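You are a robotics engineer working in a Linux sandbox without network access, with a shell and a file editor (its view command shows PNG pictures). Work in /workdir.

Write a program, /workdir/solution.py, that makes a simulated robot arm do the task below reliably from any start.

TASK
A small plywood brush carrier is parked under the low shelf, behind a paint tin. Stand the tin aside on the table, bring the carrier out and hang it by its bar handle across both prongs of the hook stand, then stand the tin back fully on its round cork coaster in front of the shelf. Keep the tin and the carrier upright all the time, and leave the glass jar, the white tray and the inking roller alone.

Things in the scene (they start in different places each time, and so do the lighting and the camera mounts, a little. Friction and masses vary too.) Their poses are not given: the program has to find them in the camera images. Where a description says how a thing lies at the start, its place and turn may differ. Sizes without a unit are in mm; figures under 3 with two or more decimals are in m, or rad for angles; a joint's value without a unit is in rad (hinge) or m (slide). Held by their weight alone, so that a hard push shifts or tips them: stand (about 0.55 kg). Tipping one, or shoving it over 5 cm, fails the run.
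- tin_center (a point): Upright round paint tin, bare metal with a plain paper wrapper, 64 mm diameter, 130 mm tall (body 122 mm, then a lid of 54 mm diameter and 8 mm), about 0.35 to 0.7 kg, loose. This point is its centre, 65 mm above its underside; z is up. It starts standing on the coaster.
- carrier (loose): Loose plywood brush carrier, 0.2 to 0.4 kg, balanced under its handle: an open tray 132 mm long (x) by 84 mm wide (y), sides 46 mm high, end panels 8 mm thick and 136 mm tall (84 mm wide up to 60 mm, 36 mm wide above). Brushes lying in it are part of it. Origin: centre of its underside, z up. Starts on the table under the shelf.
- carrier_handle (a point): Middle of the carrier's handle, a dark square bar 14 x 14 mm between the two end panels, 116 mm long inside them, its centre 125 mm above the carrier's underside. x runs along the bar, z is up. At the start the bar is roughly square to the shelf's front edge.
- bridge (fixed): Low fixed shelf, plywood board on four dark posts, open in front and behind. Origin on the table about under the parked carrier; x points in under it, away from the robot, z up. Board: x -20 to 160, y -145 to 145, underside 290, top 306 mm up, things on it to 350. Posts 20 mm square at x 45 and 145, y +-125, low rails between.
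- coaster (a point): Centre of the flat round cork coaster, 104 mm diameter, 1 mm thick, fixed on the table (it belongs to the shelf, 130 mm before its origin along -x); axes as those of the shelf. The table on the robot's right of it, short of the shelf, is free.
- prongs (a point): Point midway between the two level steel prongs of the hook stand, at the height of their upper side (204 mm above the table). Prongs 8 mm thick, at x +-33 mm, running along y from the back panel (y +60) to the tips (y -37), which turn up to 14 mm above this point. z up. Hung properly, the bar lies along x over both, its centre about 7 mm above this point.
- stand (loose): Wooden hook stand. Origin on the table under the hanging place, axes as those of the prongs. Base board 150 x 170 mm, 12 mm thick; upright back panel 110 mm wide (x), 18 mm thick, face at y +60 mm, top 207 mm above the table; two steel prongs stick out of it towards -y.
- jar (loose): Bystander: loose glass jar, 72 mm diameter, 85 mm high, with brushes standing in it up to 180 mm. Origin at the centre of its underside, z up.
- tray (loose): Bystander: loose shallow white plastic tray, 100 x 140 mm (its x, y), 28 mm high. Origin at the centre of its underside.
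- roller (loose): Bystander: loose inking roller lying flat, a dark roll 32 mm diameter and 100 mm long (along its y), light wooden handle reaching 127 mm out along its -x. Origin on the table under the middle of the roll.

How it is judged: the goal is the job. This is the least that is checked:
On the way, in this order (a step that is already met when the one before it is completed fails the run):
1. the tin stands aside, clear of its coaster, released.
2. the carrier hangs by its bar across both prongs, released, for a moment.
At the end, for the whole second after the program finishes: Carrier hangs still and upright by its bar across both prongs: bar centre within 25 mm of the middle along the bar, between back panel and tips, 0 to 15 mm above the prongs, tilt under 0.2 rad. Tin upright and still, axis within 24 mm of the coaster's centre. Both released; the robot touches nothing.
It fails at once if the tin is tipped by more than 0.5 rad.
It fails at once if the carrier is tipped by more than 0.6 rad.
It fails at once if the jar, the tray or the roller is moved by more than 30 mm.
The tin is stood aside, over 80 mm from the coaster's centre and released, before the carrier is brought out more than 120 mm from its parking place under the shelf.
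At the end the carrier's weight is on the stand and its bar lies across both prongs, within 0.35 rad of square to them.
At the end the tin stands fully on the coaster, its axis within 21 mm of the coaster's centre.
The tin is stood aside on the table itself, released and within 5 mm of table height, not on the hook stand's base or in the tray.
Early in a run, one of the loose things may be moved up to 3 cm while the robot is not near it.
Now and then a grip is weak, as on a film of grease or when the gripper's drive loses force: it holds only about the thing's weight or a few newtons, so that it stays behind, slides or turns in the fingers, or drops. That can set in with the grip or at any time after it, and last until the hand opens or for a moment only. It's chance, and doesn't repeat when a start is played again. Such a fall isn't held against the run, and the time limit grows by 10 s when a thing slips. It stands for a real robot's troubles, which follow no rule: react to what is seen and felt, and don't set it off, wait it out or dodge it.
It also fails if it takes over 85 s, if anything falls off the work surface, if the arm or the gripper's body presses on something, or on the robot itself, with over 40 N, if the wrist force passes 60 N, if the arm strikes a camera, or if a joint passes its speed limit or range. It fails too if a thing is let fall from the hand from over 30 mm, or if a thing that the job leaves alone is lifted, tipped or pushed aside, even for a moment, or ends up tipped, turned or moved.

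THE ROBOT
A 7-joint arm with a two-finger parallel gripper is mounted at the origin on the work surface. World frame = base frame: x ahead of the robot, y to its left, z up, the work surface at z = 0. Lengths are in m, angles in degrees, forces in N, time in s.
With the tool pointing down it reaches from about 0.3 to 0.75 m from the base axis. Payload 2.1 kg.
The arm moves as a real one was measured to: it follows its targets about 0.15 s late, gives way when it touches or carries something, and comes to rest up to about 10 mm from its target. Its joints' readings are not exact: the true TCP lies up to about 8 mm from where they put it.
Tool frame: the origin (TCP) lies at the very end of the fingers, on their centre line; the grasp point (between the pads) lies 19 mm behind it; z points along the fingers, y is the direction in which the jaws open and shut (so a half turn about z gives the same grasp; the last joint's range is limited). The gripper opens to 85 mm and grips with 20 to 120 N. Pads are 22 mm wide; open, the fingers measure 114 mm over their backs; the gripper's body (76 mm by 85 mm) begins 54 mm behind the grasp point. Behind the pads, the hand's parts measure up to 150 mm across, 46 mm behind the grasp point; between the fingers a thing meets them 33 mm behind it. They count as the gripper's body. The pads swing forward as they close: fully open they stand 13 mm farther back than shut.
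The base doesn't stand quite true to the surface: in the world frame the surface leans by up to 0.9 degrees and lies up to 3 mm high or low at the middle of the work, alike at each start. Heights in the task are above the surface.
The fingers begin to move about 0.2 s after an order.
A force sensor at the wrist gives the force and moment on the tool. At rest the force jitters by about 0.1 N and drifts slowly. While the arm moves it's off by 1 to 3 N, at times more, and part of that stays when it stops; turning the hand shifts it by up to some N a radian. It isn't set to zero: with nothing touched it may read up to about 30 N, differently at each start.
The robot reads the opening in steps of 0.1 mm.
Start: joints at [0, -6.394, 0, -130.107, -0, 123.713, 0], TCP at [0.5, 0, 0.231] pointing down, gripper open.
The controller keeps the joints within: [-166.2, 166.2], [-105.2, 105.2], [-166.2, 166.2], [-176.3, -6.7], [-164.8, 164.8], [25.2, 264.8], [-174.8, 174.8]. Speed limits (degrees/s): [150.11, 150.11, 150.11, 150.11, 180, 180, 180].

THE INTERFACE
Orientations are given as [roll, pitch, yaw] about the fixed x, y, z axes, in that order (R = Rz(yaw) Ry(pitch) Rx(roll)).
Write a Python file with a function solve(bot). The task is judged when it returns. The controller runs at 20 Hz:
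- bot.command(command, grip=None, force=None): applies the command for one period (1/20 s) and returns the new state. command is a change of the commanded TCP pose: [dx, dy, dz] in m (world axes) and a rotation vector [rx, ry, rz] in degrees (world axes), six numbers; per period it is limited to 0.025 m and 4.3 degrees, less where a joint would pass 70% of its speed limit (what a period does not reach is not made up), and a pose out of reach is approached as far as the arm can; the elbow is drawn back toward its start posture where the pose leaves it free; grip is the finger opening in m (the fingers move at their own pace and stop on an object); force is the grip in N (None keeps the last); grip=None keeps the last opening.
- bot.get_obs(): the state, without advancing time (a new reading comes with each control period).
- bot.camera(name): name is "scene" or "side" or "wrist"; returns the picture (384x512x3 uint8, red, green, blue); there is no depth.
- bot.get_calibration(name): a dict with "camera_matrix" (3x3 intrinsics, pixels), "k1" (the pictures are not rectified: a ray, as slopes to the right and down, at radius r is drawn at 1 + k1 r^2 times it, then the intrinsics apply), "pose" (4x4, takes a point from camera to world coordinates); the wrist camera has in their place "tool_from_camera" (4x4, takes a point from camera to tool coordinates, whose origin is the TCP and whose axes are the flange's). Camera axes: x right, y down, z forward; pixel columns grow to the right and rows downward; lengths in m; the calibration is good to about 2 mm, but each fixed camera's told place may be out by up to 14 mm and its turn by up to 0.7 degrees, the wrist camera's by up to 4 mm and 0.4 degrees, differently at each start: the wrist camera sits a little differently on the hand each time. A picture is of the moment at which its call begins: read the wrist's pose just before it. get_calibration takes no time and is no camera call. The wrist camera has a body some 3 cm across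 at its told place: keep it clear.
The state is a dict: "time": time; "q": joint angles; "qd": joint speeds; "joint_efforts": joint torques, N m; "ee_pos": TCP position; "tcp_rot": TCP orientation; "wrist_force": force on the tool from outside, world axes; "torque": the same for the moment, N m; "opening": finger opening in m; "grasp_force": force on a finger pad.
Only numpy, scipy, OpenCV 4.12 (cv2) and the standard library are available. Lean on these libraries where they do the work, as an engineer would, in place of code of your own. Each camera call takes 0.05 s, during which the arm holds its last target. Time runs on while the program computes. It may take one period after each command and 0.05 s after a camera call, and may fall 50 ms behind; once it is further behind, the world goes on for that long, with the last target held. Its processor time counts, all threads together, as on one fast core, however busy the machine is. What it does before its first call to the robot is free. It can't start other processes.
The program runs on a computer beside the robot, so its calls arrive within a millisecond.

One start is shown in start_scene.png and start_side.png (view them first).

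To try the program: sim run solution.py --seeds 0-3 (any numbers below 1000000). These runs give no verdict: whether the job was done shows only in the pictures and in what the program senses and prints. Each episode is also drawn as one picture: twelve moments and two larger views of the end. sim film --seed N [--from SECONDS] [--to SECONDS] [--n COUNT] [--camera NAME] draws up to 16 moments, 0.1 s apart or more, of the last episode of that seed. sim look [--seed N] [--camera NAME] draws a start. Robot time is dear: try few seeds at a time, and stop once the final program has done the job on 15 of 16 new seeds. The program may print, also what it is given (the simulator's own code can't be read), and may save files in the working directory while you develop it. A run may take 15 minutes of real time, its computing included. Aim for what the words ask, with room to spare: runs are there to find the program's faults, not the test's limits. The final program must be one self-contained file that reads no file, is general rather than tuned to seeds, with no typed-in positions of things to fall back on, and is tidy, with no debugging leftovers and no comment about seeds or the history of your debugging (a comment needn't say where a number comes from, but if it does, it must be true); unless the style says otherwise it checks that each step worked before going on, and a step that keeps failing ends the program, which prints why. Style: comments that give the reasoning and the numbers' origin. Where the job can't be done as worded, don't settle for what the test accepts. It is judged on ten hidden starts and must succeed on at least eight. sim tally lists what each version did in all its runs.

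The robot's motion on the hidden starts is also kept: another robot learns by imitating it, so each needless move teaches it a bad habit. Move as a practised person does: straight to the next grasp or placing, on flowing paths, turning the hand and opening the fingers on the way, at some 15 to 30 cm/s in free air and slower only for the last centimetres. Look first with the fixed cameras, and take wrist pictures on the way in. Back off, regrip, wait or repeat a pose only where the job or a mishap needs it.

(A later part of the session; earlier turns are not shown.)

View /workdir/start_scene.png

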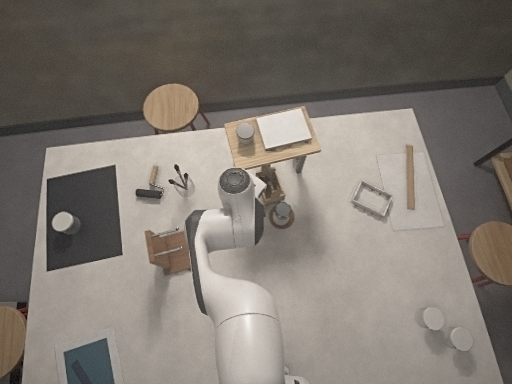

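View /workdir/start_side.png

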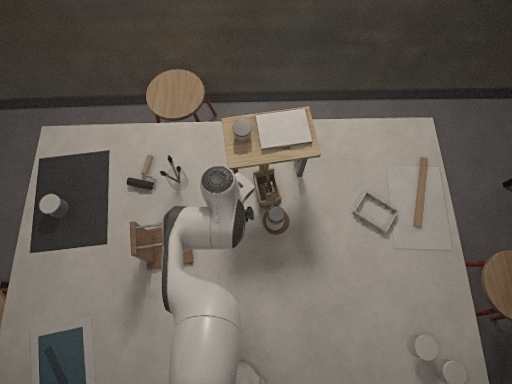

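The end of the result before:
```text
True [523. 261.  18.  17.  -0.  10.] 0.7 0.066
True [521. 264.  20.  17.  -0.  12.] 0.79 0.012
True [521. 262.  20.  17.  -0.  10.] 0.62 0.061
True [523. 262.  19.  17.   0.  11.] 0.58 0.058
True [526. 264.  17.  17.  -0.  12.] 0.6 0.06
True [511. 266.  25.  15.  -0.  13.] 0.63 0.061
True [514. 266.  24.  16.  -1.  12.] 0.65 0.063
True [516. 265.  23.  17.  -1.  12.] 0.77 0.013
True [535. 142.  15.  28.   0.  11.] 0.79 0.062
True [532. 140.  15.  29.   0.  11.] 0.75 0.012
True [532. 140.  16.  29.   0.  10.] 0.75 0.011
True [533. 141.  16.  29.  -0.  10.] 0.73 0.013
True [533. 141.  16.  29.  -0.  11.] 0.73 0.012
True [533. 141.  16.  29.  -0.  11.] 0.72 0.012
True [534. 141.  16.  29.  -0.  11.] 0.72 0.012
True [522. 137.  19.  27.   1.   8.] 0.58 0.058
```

```bash
cd /workdir && cat solution.py && cat wrap.py
```

```bash
cd /workdir && sed -n '/^_F={}/,$p' fb.py; echo ------; sed -n '/^_F={}/,$p' fc.py; sim tally
```

```text
"""Stand the tin aside, hang the brush carrier on the hook stand, stand the tin back.

Things are found by fitting the edges of their known shapes to the pictures: first in
the fixed cameras, then in wrist pictures taken on the way in. A thing in the hand is
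watched and felt; if it slips, it is set down and gripped afresh.
"""
import itertools
from collections import deque, namedtuple

import cv2
import numpy as np
from scipy.optimize import least_squares
from scipy.spatial.transform import Rotation

cv2.setNumThreads(1)
MM = 1e-3
DEG = np.pi / 180


class Failure(Exception):
    """The job cannot go on."""


class Mishap(Exception):
    """This attempt went wrong; another may work."""


# ---------------------------------------------------------------- geometry
# A thing's pose is [x, y, z, yaw, pitch, roll] of its origin, in m and rad.

def rotation(pose):
    return Rotation.from_euler("ZYX", pose[3:6]).as_matrix()


def matrix(pose):
    m = np.eye(4)
    m[:3, :3], m[:3, 3] = rotation(pose), pose[:3]
    return m


def pose_of(m):
    return np.r_[m[:3, 3], Rotation.from_matrix(m[:3, :3]).as_euler("ZYX")]


def point(pose, x=0.0, y=0.0, z=0.0):
    """World position of a point given in a thing's frame."""
    return pose[:3] + rotation(pose) @ (x, y, z)


def local(pose, p):
    """A world point in a thing's frame."""
    return (p - pose[:3]) @ rotation(pose)


def unit(v):
    return v / (np.linalg.norm(v, axis=-1, keepdims=True) + 1e-12)


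def apart(a, b):
    """Level distance between two places."""
    return np.hypot(a[0] - b[0], a[1] - b[1])


def azimuth(p):
    return np.arctan2(p[1], p[0])


def corners(x, y, z):
    """Corners of a box whose extents are given in mm."""
    return np.array(list(itertools.product(x, y, z))) * MM


def ring(radius, z, count):
    """Points, tangents and outward normals of a level circle."""
    a = np.linspace(0, 2 * np.pi, count, endpoint=False)
    out = np.c_[np.cos(a), np.sin(a), 0 * a]
    return radius * out + (0, 0, z), np.cross((0, 0, 1), out), out


# ------------------------------------------------------------------ models
# Sizes are those of the task description, unless noted. edges(eye) gives the edge points
# seen from `eye`, their tangents, and whether each is on the outline of wood or cork.
# There the thing lies on the side that tangent x line of sight points to.

class Boxes:
    """A wooden thing made of boxes, each (x0, x1, y0, y1, z0, z1) in mm."""

    def __init__(self, boxes, spacing):
        spans = np.array(boxes, float).reshape(-1, 3, 2) * MM
        self.low, self.high = spans[..., 0], spans[..., 1]
        points, tangents = [], []
        for span, axis in itertools.product(spans, range(3)):
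            u, v = np.delete(np.eye(3), axis, 0)
            count = max(1, round(np.ptp(span[axis]) / spacing))
            along = span[axis, 0] + np.ptp(span[axis]) * (np.arange(count) + 0.5) / count
            for a, b in itertools.product(*np.delete(span, axis, 0)):
                p = np.outer(along, np.eye(3)[axis]) + a * u + b * v
                # A true edge has solid in one or three of the four quadrants around it.
                solid = sum(self._inside(p + 0.2 * MM * (i * u + j * v))
                            for i in (-1, 1) for j in (-1, 1))
                points += list(p[solid % 2 == 1])
                tangents += [np.eye(3)[axis]] * int(np.sum(solid % 2))
        self.points, self.tangents = np.array(points), np.array(tangents)

    def _inside(self, p):
        return ((p[:, None] > self.low) & (p[:, None] < self.high)).all(2).any(1).astype(int)

    def _first_hit(self, eye, p):
        """Where the ray from eye (0) through p (1) first enters a box; inf for a miss."""
        ray = (p - eye).T[:, None] + 1e-12
        a, b = (self.low - eye).T[..., None] / ray, (self.high - eye).T[..., None] / ray
        enter, leave = np.minimum(a, b).max(0), np.maximum(a, b).min(0)
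        return np.where((enter < leave) & (enter > 0), enter, np.inf).min(0)

    def edges(self, eye):
        seen = self._first_hit(eye, self.points) > 0.999
        p, t = self.points[seen], self.tangents[seen]
        across = 0.006 * np.cross(t, p - eye)  # 0.006 rad is about 2 pixels
        left, right = (np.isfinite(self._first_hit(eye, p + s * across)) for s in (1, -1))
        return p, np.where((right & ~left)[:, None], -t, t), left != right


class HookStand(Boxes):
    """Base board (pictures show it centred), back panel and the flanks of the round prongs."""

    def __init__(self):
        super().__init__([(-75, 75, -85, 85, 0, 12), (-55, 55, 60, 78, 12, 207)], 6 * MM)

    def edges(self, eye):
        p, t, outline = super().edges(eye)
        axis = np.array([(x, y, 200) for x in (-33, 33) for y in range(-24, 58, 6)]) * MM
        across = 4 * MM * unit(np.cross((0, 1, 0), axis - eye))
        flanks = np.vstack([axis + across, axis - across])
        return (np.vstack([p, flanks]), np.vstack([t, 0 * flanks + (0, 1, 0)]),
                np.r_[outline, np.zeros(len(flanks), bool)])


class Disc:
    """The coaster."""

    def edges(self, eye):
        p, t, _ = ring(52 * MM, 1 * MM, 72)
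        return p, t, np.ones(len(p), bool)


class Can:
    """The tin: the rims of its lid and body, its foot, its wrapper's edges and its flanks."""

    def edges(self, eye):
        radius, shoulder = 32 * MM, 122 * MM
        lid, lid_t, _ = ring(27 * MM, 130 * MM, 48)
        rim, rim_t, out = ring(radius, shoulder, 48)
        at_lid_height = rim + (eye - rim) * 8 * MM / max(eye[2] - shoulder, 8 * MM)
        facing = out @ eye > radius
        clear = facing | (np.hypot(*at_lid_height[:, :2].T) > 27 * MM)
        points, tangents = [lid, rim[clear]], [lid_t, rim_t[clear]]
        for z in (0, 13.5 * MM, 99 * MM):  # the wrapper's heights are fitted to wrist pictures
            points.append(rim[facing] + (0, 0, z - shoulder))
            tangents.append(rim_t[facing])
        distance = np.hypot(*eye[:2])
        if distance > 1.2 * radius:
            z = np.linspace(0.05, 0.95, 12) * shoulder
            for side in (-1, 1):
                a = azimuth(eye) + side * np.arccos(radius / distance)
                points.append(np.c_[0 * z + radius * np.cos(a), 0 * z + radius * np.sin(a), z])
                tangents.append(np.tile((0.0, 0.0, 1.0), (len(z), 1)))
        points = np.vstack(points)
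        return points, np.vstack(tangents), np.zeros(len(points), bool)


TIN, COASTER, STAND = Can(), Disc(), HookStand()
SHELF = Boxes([(-20, 160, -145, 145, 290, 306)], 12 * MM)
# The 6 mm of the carrier's floor and sides are an estimate.
CARRIER = Boxes([(-58, 58, -42, 42, 0, 6), (-58, 58, -42, -36, 6, 46), (-58, 58, 36, 42, 6, 46),
                 (-66, -58, -42, 42, 0, 60), (-66, -58, -18, 18, 60, 136),
                 (58, 66, -42, 42, 0, 60), (58, 66, -18, 18, 60, 136),
                 (-58, 58, -7, 7, 118, 132)], 6 * MM)
CARRIER_BULK = [corners((-66, 66), (-42, 42), (0, 60)), corners((-66, 66), (-18, 18), (60, 136))]


def hand_parts(opening):
    """Convex bodies (tool frame), sized by eye to cover the gripper in the wrist picture."""
    half = opening / 2 / MM
    back = 13 * (half / 42.5) ** 2  # the pads stand 13 mm farther back when open
    parts = [corners((-12, 12), (-90, 90), (-74, -105))]
    for side in (-1, 1):
        pad = corners((-8, 11), (side * half, side * (half + 12)), (-back, -44 - back))
        knuckle = corners((-12, 12), (side * (half + 4), side * (half + 30)), [-46 - back])
        root = corners((-19, 19), (side * 12, side * 75), [-85])
        parts += [pad, np.vstack([knuckle, root])]
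    return parts


# ------------------------------------------------------------------ vision

LOG = np.log(np.arange(256, dtype=np.float32) + 8)  # + 8 quiets the noise in the dark

# share: how many of the edge points in sight lie on a picture edge, from 0 to 1.
# support: how many of them, in effect, pin the model in its weakest picture direction.
Fit = namedtuple("Fit", "pose share support")


class View:
    """One picture and the place it was taken from.

    Its channels are log(R/G), log(G/B) and log brightness. The two ratios hardly
    change in shadow, and their sum, the warmth, is high on wood and cork.
    """

    def __init__(self, image, calibration, tool=None, opening=None):
        self.k, self.k1 = np.asarray(calibration["camera_matrix"]), calibration["k1"]
        self.tool = tool
        self.frame = np.asarray(calibration["pose"] if tool is None
                                else tool @ calibration["tool_from_camera"])
        mix = np.float32([[1, -1, 0], [0, 1, -1], [1 / 3, 1 / 3, 1 / 3]])
        self.colour = cv2.transform(cv2.GaussianBlur(cv2.LUT(image, LOG), (0, 0), 0.8), mix)
        self.free = np.zeros(image.shape[:2], np.uint8)
        self.free[4:-4, 4:-4] = 1
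        if tool is not None:
            for part in hand_parts(opening):
                self.hide(part, tool)

    def hide(self, body, frame):
        """Leave out the part of the picture that a convex body covers."""
        hull = cv2.convexHull(np.int32(self.project(body @ frame[:3, :3].T + frame[:3, 3])))
        cv2.fillConvexPoly(self.free, hull, 0)
        cv2.polylines(self.free, [hull], True, 0, 9)

    def project(self, p):
        c = (p - self.frame[:3, 3]) @ self.frame[:3, :3]
        s = c[..., :2] / np.maximum(c[..., 2:], 0.01)
        r2 = np.minimum(s[..., :1] ** 2 + s[..., 1:] ** 2, 4)
        return s * (1 + self.k1 * r2) * self.k.diagonal()[:2] + self.k[:2, 2]

    def sample(self, uv, image=None):
        return cv2.remap(self.colour if image is None else image, np.float32(uv), None,
                         cv2.INTER_LINEAR, borderMode=cv2.BORDER_CONSTANT)

    def edges(self, model, pose):
        """A model's visible edge points (own frame), their pixels, normals and outline flags."""
        r = rotation(pose)
        p, t, outline = model.edges((self.frame[:3, 3] - pose[:3]) @ r)
        uv = self.project(p @ r.T + pose[:3])
        along = unit(self.project((p + MM * t) @ r.T + pose[:3]) - uv)
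        return p, uv, np.c_[along[:, 1], -along[:, 0]], outline

    def plan(self, height):
        """The level plane at `height` ahead of the robot in 4 mm cells, and their warmth."""
        x, y = np.meshgrid(np.arange(0.15, 1.0, 4 * MM), np.arange(-0.7, 0.7, 4 * MM))
        cells = np.dstack([x, y, 0 * x + height])
        warmth = self.sample(self.project(cells))[..., :2].sum(2)
        return cells, warmth - np.median(warmth)


def contrast(step, outline):
    """How clear an edge is, from the colour step across it: 1 or more for a plain one."""
    warmth = step[..., 0] + step[..., 1]
    any_step = np.sqrt(2 * step[..., 0] ** 2 + 2 * step[..., 1] ** 2 + 0.5 * step[..., 2] ** 2)
    return np.where(outline, np.maximum(warmth + 0.2 * any_step, 0), any_step) / 0.08


def grid(reach, step):
    """Level shifts that fill a disc."""
    line = step * np.arange(-round(reach / step), round(reach / step) + 1)
    return np.array([(x, y, 0) for x in line for y in line if np.hypot(x, y) <= reach + step / 2])


def search(view, model, guess, shifts, step, turns=(0.0,), rests=((0.0, 0.0),)):
    """The best of the given shifts (`step` apart), turns and rests (rise, roll) of a guess."""
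    best, best_score = guess, -np.inf
    for turn, (rise, roll) in itertools.product(turns, rests):
        pose = guess + (0, 0, rise, turn, 0, roll)
        p, uv, normal, outline = view.edges(model, pose)
        # Only points in sight to begin with, or a shift would gain by bringing in more.
        few = np.flatnonzero(view.sample(uv[None], view.free))
        if not len(few):
            continue
        few = few[::len(few) // 100 + 1]
        world = p[few] @ rotation(pose).T + pose[:3]
        uv = view.project(world + shifts[:, None])
        # Sample far enough to either side that no edge falls between two shifts.
        pixels = step * view.k[0, 0] / np.linalg.norm(world - view.frame[:3, 3], axis=1)
        gap = normal[few] * np.maximum(1.2, 0.6 * pixels)[:, None]
        clear = contrast(view.sample(uv + gap) - view.sample(uv - gap), outline[few])
        clear = np.where(view.sample(uv, view.free) > 0, np.tanh(0.6 * clear), 0.1)
        score = clear.mean(1) - 0.2 * np.linalg.norm(shifts, axis=1)  # in a tie, stay near
        if score.max() > best_score:
            best, best_score = pose + np.r_[shifts[score.argmax()], 0, 0, 0], score.max()
    return best


def match(view, model, pose, window):
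    """For each model edge point in sight, the picture edge within `window` pixels of it."""
    p, uv, normal, outline = view.edges(model, pose)
    offsets = np.arange(-window - 1, window + 1.1, 0.5)
    lines = uv[:, None] + offsets[:, None] * normal[:, None]
    profile = view.sample(lines)
    clear = contrast(profile[:, 4:] - profile[:, :-4], outline[:, None])
    offsets = offsets[2:-2]
    peak = np.zeros(clear.shape, bool)
    peak[:, 1:-1] = (clear[:, 1:-1] >= clear[:, :-2]) & (clear[:, 1:-1] > clear[:, 2:])
    pick = (peak * np.sqrt(clear) * np.exp(-0.5 * (offsets / (0.7 * window)) ** 2)).argmax(1)
    strength = np.minimum((peak * clear)[np.arange(len(p)), pick], 1)
    in_sight = view.sample(lines, view.free).min(1) > 0
    return [a[in_sight] for a in (p, uv + offsets[pick, None] * normal, normal, strength)]


def refine(view, model, start, spread):
    """Fit a model to the picture's edges. `spread` is how far each number of the pose is
    expected to be from `start`; 0 fixes it. Returns None if the model is out of sight."""
    basis = np.diag(spread)[np.asarray(spread) > 0]
    x = np.zeros(len(basis))

    def misses(x):
        pose = start + x @ basis
        return ((view.project(p @ rotation(pose).T + pose[:3]) - target) * normal).sum(1)

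    for window in (10, 5, 2.5):
        p, target, normal, strength = match(view, model, start + x @ basis, window)
        if len(p) < 12:
            return None
        x = least_squares(lambda x: np.r_[strength * misses(x), 2 * x], x, loss="soft_l1",
                          f_scale=0.7, max_nfev=5).x
    on_edge = (np.abs(misses(x)) < 1.5) & (strength > 0.4)
    support = np.linalg.eigvalsh(normal[on_edge].T @ normal[on_edge])[0]
    return Fit(start + x @ basis, on_edge.mean(), support)


def best_fit(fits, share, support=0):
    good = [fit for fit in fits if fit and fit.share >= share and fit.support >= support]
    return max(good, key=lambda fit: fit.share, default=None)


def shelf_guesses(view):
    """Where a rim of wood the size of the shelf's board has no wood around it."""
    cells, warmth = view.plan(306 * MM)
    wood = np.float32(np.clip(warmth / 0.2, 0, 1))
    tries = []
    for yaw in range(-44, 45, 4):
        template = np.zeros((101, 101), np.float32)
        for margin, value in ((4, -1), (-4, 1)):
            box = cv2.boxPoints(((50, 50), (180 / 4 + margin, 290 / 4 + margin), yaw))
            cv2.polylines(template, [np.int32(box.round())], True, value, 3)
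< truncated lines 344-638 >
            del starts[1]
        fits = [refine(view, model, start, (0.003, 0.003, 0.003, 0, 0.004, 0)) for start in starts]
        fit = best_fit(fits, 0) or Fit(due, 0, 0)
        return np.linalg.norm(fit.pose[:3] - due[:3]), fit.share

    def there(self):
        return abs(self.arm.obs["opening"] - self.width) < 3 * MM

    def feel_there(self):
        self.thing.pose = pose_of(self.arm.tool() @ self.seat)
        if not self.there():
            raise Mishap(f"the {self.thing.name} slid out of the fingers")

    def feel_firm(self):
        self.feel_there()
        self.pad_forces.append(self.arm.obs["grasp_force"])
        if max(self.pad_forces) < 0.6 * GRIP_FORCE:
            raise Mishap(f"the grip on the {self.thing.name} went slack")

    def watch(self, view):
        slide, share = self._slide(view)
        if slide > 6 * MM or share < self.share / 2:
            raise Mishap(f"the {self.thing.name} slipped in the fingers")

    def lift(self):
        """Raise it off the table, and see that it has come along before moving sideways."""
        arm = self.arm
        arm.feel = self.feel_firm
        arm.trim[2] += 5 * MM  # about what the arm gives under the load
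        arm.go(shifted(arm.here(), up=LIFT), NEAR)
        arm.until(lambda: arm.obs["ee_pos"][2] > self.floor + 8 * MM, 1.0)
        if self.askew:  # the pads square it as it comes free
            arm.settle(4 * MM)
            pose = self.thing.pose
            self.thing.pose = np.r_[point(pose, z=self.height) - (0, 0, self.height), pose[3], 0, 0]
            self._find_seat()
        else:
            self.watch(arm.look())
        arm.watch = self.watch


class Job:
    def __init__(self, bot):
        self.arm = Arm(bot)
        fixed = [View(bot.camera(name), bot.get_calibration(name)) for name in ("scene", "side")]
        self.shelf = survey("shelf", fixed, SHELF, shelf_guesses)
        stand = survey("stand", fixed, STAND, lambda view: stand_guesses(view, self.shelf))

        # The fixed cameras may be some 30 mm out; the wrist camera settles the places.
        view = self.arm.look()
        rough = point(self.shelf, x=-130 * MM)
        self.coaster = Thing("coaster", COASTER, np.r_[rough, 0, 0, 0], 8)
        self.coaster.share = 0.45  # the tin hides part of it
        if self.coaster.sight(view):
            self.shelf[:3] += self.coaster.pose[:3] - rough
        self.tin = Thing("tin", TIN, self.coaster.pose, 12)
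        self.stand = Thing("stand", STAND, stand, 5, (-0.06, 0, 0.06))
        self.carrier = Thing("carrier", CARRIER, self.shelf, 15, (-0.15, -0.05, 0.05, 0.15))
        self.tin.sight(view)
        self.stand.sight(view)

    def run(self):
        arm = self.arm
        # 128 mm to the right leaves room for the carrier to come out past the tin.
        aside = point(self.shelf, -130 * MM, -128 * MM)
        self.move_tin(lambda: aside)
        self.hang_carrier()
        # Swing out toward the shelf: a straight line would fold the elbow to its limit.
        via = point(self.shelf, -80 * MM, 110 * MM, 215 * MM)
        arm.go(np.r_[via, azimuth(via)], FREE)
        self.move_tin(lambda: self.coaster.pose[:3])
        arm.settle(10 * MM)

    def approach(self, thing, grasp, opening, behind=0.0, also=()):
        """Come down on a grasp from above, correcting it by wrist pictures."""
        arm = self.arm

        def shape_hand():  # on the way, once the fingers are clear of what they last held
            if arm.obs["ee_pos"][2] > grasp()[2] + ABOVE / 2:
                arm.opening = opening

        arm.feel = shape_hand
        arm.watch = lambda view: [each.sight(view) for each in (thing, *also)]
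        # After a slip the open fingers may still be around it.
        if not (thing.seen and apart(grasp(), arm.here()) < 10 * MM):
            thing.seen = False
            arm.rise_to(grasp()[2] + ABOVE)
            arm.go(lambda: shifted(grasp(), -behind, ABOVE), FREE)
            if not arm.until(lambda: thing.seen, 1.5):
                raise Failure(f"the {thing.name} is not to be seen standing where it should be")
            arm.settle(45 * MM)
        arm.go(grasp, NEAR)
        arm.watch = arm.feel = None
        if not arm.settle(6 * MM):  # the fingers start 0.2 s late, time enough for the rest
            raise Mishap(f"the hand did not get to the {thing.name}")

    def put_down(self, why, grip, opening):
        """After a mishap: stop, stand what is still in the hand on the table, and let go."""
        arm = self.arm
        print(f"Mishap at {arm.obs['time']:.1f} s: {why}")
        arm.watch = arm.feel = None
        arm.halt()
        if grip:
            arm.feel = grip.feel_there
            try:
                grip.feel_there()
                if grip.thing is self.carrier:
                    self.leave_stand()
                down = np.r_[arm.here()[:2], grip.floor, arm.here()[3]]
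                if arm.here()[2] > grip.floor + 2 * LIFT:
                    arm.go(shifted(down, up=LIFT), CARRY)
                    arm.settle(12 * MM)
                arm.lower(down)
            except Mishap as also:
                if grip.there():
                    raise Failure(f"the {grip.thing.name} cannot be set down: {also}")
                arm.halt()
        arm.release(opening)

    def move_tin(self, place):
        arm, tin = self.arm, self.tin

        def hand_for(foot, held):
            return hand_at(foot + (0, 0, TIN_GRIP), azimuth(foot), held)

        for _ in range(TRIES):
            grip = None
            try:
                self.approach(tin, lambda: hand_for(tin.pose[:3], TIN_DEPTH), WIDE,
                              also=[self.coaster])
                grip = Grip(arm, tin, TIN_GRIP, 64 * MM)
                table = tin.pose[2]
                grip.lift()
                goal = hand_for(np.r_[place()[:2], table], grip.held)
                arm.go(shifted(goal, up=LIFT), CARRY)
                arm.feel, arm.watch = grip.feel_there, None  # it is being set down anyway
                if not arm.lower(goal):
                    raise Mishap("the tin was not felt to touch down")
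                arm.release(WIDE)
            except Mishap as why:
                self.put_down(why, grip, WIDE)
            if grip:
                tin.pose[2:] = table, 0, 0, 0
            tin.seen = False
            if not tin.sight(arm.look()):  # hidden by the hand: look again from above
                arm.watch = tin.sight
                arm.rise_to(tin.pose[2] + TIN_GRIP + ABOVE)
                arm.until(lambda: tin.seen, 1.0)
                arm.watch = None
            # The coaster leaves 20 mm around the tin; 6 of them are kept for measuring error.
            if tin.seen and apart(tin.pose, place()) < 14 * MM:
                arm.rise_to(tin.pose[2] + TIN_GRIP + ABOVE)
                return
        raise Failure("the tin could not be stood in its place")

    def hang_carrier(self):
        arm, carrier = self.arm, self.carrier

        def grasp():
            return hand_at(point(carrier.pose, z=BAR), carrier.pose[3], BAR_DEPTH)

        for _ in range(TRIES):
            grip = None
            try:
                self.approach(carrier, grasp, NARROW, behind=25 * MM)
                grip = Grip(arm, carrier, BAR, 14 * MM)
                table = carrier.pose[2]
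                grip.lift()
                self.carry_to_prongs(grip)
                arm.release(36 * MM)
            except Mishap as why:
                self.put_down(why, grip, NARROW)
            carrier.seen, carrier.lean = False, 0.05  # it may swing, or stand on the base's edge
            if self.at_stand(-95 * MM):
                if self.hangs():
                    return
                raise Failure("the carrier does not hang, and the prongs are in the hand's way")
            if grip:
                carrier.pose[2], carrier.pose[4:] = table, 0
            if self.at_stand(OFF_STAND - 30 * MM):
                # It may have one side up on the 12 mm base board.
                carrier.rests = [(0.0, 0.0), (6 * MM, 9 * DEG), (10 * MM, 14 * DEG)]
            if not carrier.sight(arm.look()):  # it fell, and may have skidded and turned
                carrier.shifts = grid(56 * MM, 4 * MM)
                carrier.turns = np.arange(-0.3, 0.31, 0.1)
        raise Failure("the carrier could not be hung")

    def at_stand(self, y):
        """Whether the carrier has come past the line `y` in front of the stand."""
        place = local(self.stand.pose, self.carrier.pose[:3])
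        return place[1] > y and abs(place[0]) < 150 * MM

    def hangs(self):
        """Lift the open hand off the bar, and see on the way whether the bar stays on the prongs."""
        arm, carrier, stand = self.arm, self.carrier, self.stand
        carrier.pose[2] = stand.pose[2] + HUNG - BAR
        carrier.share = 0.45  # its outline is faint against the stand's wood

        def in_place():
            x, y, z = local(stand.pose, point(carrier.pose, z=BAR))
            return (carrier.seen and abs(x) < 25 * MM and -37 * MM < y < 25 * MM
                    and abs(z - HUNG) < 10 * MM)

        arm.watch = lambda view: in_place() or carrier.sight(view)
        arm.rise_to(stand.pose[2] + HUNG + 40 * MM)
        hung = arm.until(in_place, 1.5)
        arm.watch = None
        return hung

    def leave_stand(self):
        """If the carrier is over the stand's base, take it straight out to the front."""
        arm, stand = self.arm, self.stand
        if self.at_stand(OFF_STAND):
            if self.at_stand(-60 * MM):
                arm.rise_to(stand.pose[2] + OVER_TIPS - 9 * MM)  # the TCP is 9 mm under the bar
            x, _, z = local(stand.pose, arm.here()[:3])
            arm.go(np.r_[point(stand.pose, x, OFF_STAND - 10 * MM, z), arm.here()[3]], CARRY)

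    def leave_shelf(self, toward):
        """Draw the carrier out, and keep it off the shelf's left post on its way to `toward`."""
        arm = self.arm
        # With its middle 70 mm before the shelf's origin it passes 39 mm short of the
        # posts, and 180 mm to the left it is past them.
        front, past = -70 * MM, 180 * MM
        x, y, z = local(self.shelf, point(self.carrier.pose, z=BAR))
        if y >= past:
            return
        if x > front:
            draw = rotation(self.shelf) @ (front - x, 15 * MM, 0)  # a little away from the tin
            arm.go(arm.here() + np.r_[draw, 0], CARRY)
        end = local(self.shelf, toward[:3])
        if end[0] > front and end[1] > past:
            via = arm.here() + (toward - arm.here()) * (past - y) / (end[1] - y)
            arm.go(np.r_[point(self.shelf, front, past)[:2], via[2:]], CARRY)

    def carry_to_prongs(self, grip):
        arm, carrier, stand = self.arm, self.carrier, self.stand

        def bar_at(x, y, z):
            # At a stand close to the base the elbow nears its limit; holding the bar up
            # to 9 degrees off square swings the wrist outward and relieves it.
            skew = -9 * DEG * np.clip((0.54 - np.hypot(*stand.pose[:2])) / 0.04, 0, 1)
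            return hand_at(point(stand.pose, x, y, z), stand.pose[3] + skew, grip.held)

        def sight_stand(view):
            for part in CARRIER_BULK:
                view.hide(part, view.tool @ grip.seat)
            stand.sight(view)

        def watch_both(view):
            grip.watch(view)
            sight_stand(view)

        def entry():
            # The end panels reach the tips at y = -59 mm and must be in line before that.
            # The stand may have been moved: keep farther off until it has been seen again.
            if stand.seen:
                return bar_at(3 * MM, -85 * MM, OVER_TIPS)
            return bar_at(12 * MM, -112 * MM, OVER_TIPS)

        stand.seen, arm.watch = False, watch_both
        self.leave_stand()
        self.leave_shelf(entry())
        if carrier.pose[2] < stand.pose[2] + 2 * LIFT and self.at_stand(-200 * MM):
            arm.rise_to(entry()[2] - 30 * MM)  # picked up again with no run-up to climb on
        arm.aim(entry, CARRY)
        arm.until(lambda: apart(arm.here(), entry()) < 50 * MM, 6.0)
        arm.go(entry, NEAR)
        if not stand.seen:
            if not arm.until(lambda: stand.seen, 1.5):
                raise Mishap("the stand is not to be seen")
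            arm.go(entry, NEAR)
        # From here the prongs are the nearest support, so a slipping carrier goes on to them.
        arm.watch, arm.feel = sight_stand, grip.feel_there
        arm.go(lambda: bar_at(0, -6 * MM, OVER_TIPS), NEAR)
        arm.watch = None
        if not arm.lower(bar_at(0, -6 * MM, HUNG)):
            raise Mishap("the bar was not felt to land on the prongs")


def solve(bot):
    try:
        Job(bot).run()
    except (Failure, Mishap) as why:
        print(f"Stopped: {why}")

REC={'log':[],'pics':[],'msg':[]}
_B=[None]
def DBG(*a): REC['msg'].append((_B[0].get_obs()['time'],)+a)
_solve=solve
class _Bot:
    def __init__(s,b): s.b=b
    def __getattr__(s,n): return getattr(s.b,n)
    def camera(s,n):
        o=s.b.get_obs(); im=s.b.camera(n); REC['pics'].append(dict(name=n,im=im,c=s.b.get_calibration(n),obs=o)); return im
    def command(s,c,grip=None,force=None):
        grip=FAULT(s.b.get_obs(),grip)
        o=s.b.command(c,grip,force); a=_A[0]
        REC['log'].append(dict(o,ref=a.path[-1],sent=a.sent[:3,3].copy(),tag='',cmd=c)); return o
def FAULT(o,g): return g
_A=[None]
_ai=Arm.__init__
def _i(s,b): _A[0]=s; _ai(s,b)
Arm.__init__=_i
_rf=refine
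def refine(views,model,start,spread,*a,**k):
    r=_rf(views,model,start,spread,*a,**k)
    nm=[n for n in('TIN','COASTER','SHELF','CARRIER','STAND') if globals()[n] is model][0]
    if REC['pics'] and r: REC['pics'][-1].setdefault('fits',[]).append((nm,tuple(r),start))
    return r
_sl=Grip._slide
def _s(self,v):
    r=_sl(self,v); DBG('','in %.1f %.2f'%(r[0]*1e3,r[1]/getattr(self,'share',r[1]))); SL.append((r[0]*1e3,r[1]/getattr(self,'share',r[1]))); return r
Grip._slide=_s; SL=[]
_hg=Job.hangs
def _h(self):
    r=_hg(self); print('hang',r,(local(self.stand.pose,point(self.carrier.pose,z=BAR))*1e3).round(),'yaw %.0f'%((self.carrier.pose[3]-self.stand.pose[3])/DEG),'r %.3f'%np.hypot(*self.stand.pose[:2])); return r
Job.hangs=_h
_mt=Job.move_tin
def _m(self,p):
    _mt(self,p); print('tin off %.1f'%(apart(self.tin.pose,p())*1e3),end='; ')
Job.move_tin=_m
def solve(bot):
    import pickle
    _B[0]=bot
    try: _solve(_Bot(bot))
    finally:
        k=int(abs(bot.get_calibration('scene')['pose'][2][3])*1e6)
        Q=np.array([o['q'] for o in REC['log']]); V=np.abs([o['qd'] for o in REC['log']])
        print('rec',k,'q4min %.1f q3 %.0f q5 %.0f qdmax %.0f'%(Q[:,3].min(),abs(Q[:,2]).max(),abs(Q[:,4]).max(),V.max()))
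        if SL: print('slide max %.1f share min %.2f'%(np.max(SL,0)[0],np.min(SL,0)[1]))
        REC['end']={n:bot.camera(n) for n in('scene','side','wrist')}
        pickle.dump(REC,open('/workdir/d/r%d.pkl'%k,'wb'))
```

```text
_F={}
def _once(k,cond,t,dur):
    if k not in _F and cond: _F[k]=t; print('inject',k,round(t,1))
    return k in _F and t<_F[k]+dur
_ji=Job.__init__; _J=[]
def _j(s,b): _ji(s,b); _J.append(s)
Job.__init__=_j
def FAULT(o,g):
    if not _J: return g
    j=_J[0];t=o['time'];tin=o['grasp_force']>50 and o['opening']>.05;car=o['grasp_force']>50 and o['opening']<.02
    sy=local(j.stand.pose,o['ee_pos'])[1]; cd=apart(o['ee_pos'],j.coaster.pose)
    if _once('car',car and sy>-.165,t,.15): return .024
    return g
------
_F={}
def _once(k,cond,t,dur):
    if k not in _F and cond: _F[k]=t; print('inject',k,round(t,1))
    return k in _F and t<_F[k]+dur
_ji=Job.__init__; _J=[]
def _j(s,b): _ji(s,b); _J.append(s)
Job.__init__=_j
def FAULT(o,g):
    if not _J: return g
    j=_J[0];t=o['time'];tin=o['grasp_force']>50 and o['opening']>.05;car=o['grasp_force']>50 and o['opening']<.02
    sy=local(j.stand.pose,o['ee_pos'])[1]; cd=apart(o['ee_pos'],j.coaster.pose)
    if _once('car',car and sy>-.19,t,.15): Grip.pad_forces=None; _A[0].watch=lambda v:(_ for _ in ()).throw(Mishap('fake'))
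    if _once('tin',tin and t>15 and cd<.08,t,.15): return .072
    return g
version 1, probe.py: 2 runs, on seeds 0-1; peak wrist force 0 N, highest fall 0 mm, largest shift of a thing to be left alone 0 mm
version 2, probe.py: 16 runs, on seeds 0-15; peak wrist force 0 N, highest fall 0 mm, largest shift of a thing to be left alone 0 mm
version 3, try0.py: 1 runs, on seeds 5; peak wrist force 10 N, highest fall 0 mm, largest shift of a thing to be left alone 0 mm
version 4, dev.py: 1 runs, on seeds 5; peak wrist force 8 N, highest fall 0 mm, largest shift of a thing to be left alone 0 mm
version 5, dev.py: 3 runs, on seeds 7-8,12; peak wrist force 6 N, highest fall 0 mm, largest shift of a thing to be left alone 0 mm
version 6, dev.py: 6 runs, on seeds 0,6-7,9,13-14; peak wrist force 7 N, highest fall 0 mm, largest shift of a thing to be left alone 0 mm
version 7, dev.py: 2 runs, on seeds 0,13; peak wrist force 7 N, highest fall 0 mm, largest shift of a thing to be left alone 0 mm
version 8, dev.py: 4 runs, on seeds 6-7,9,14; peak wrist force 6 N, highest fall 0 mm, largest shift of a thing to be left alone 0 mm
version 9, fa.py: 1 runs, on seeds 1; peak wrist force 7 N, highest fall 40 mm, largest shift of a thing to be left alone 0 mm
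version 10, fb.py: 1 runs, on seeds 2; peak wrist force 5 N, highest fall 63 mm, largest shift of a thing to be left alone 0 mm
version 11, fc.py: 1 runs, on seeds 3; peak wrist force 7 N, highest fall 56 mm, largest shift of a thing to be left alone 0 mm
The program as it stands hasn't run.
```

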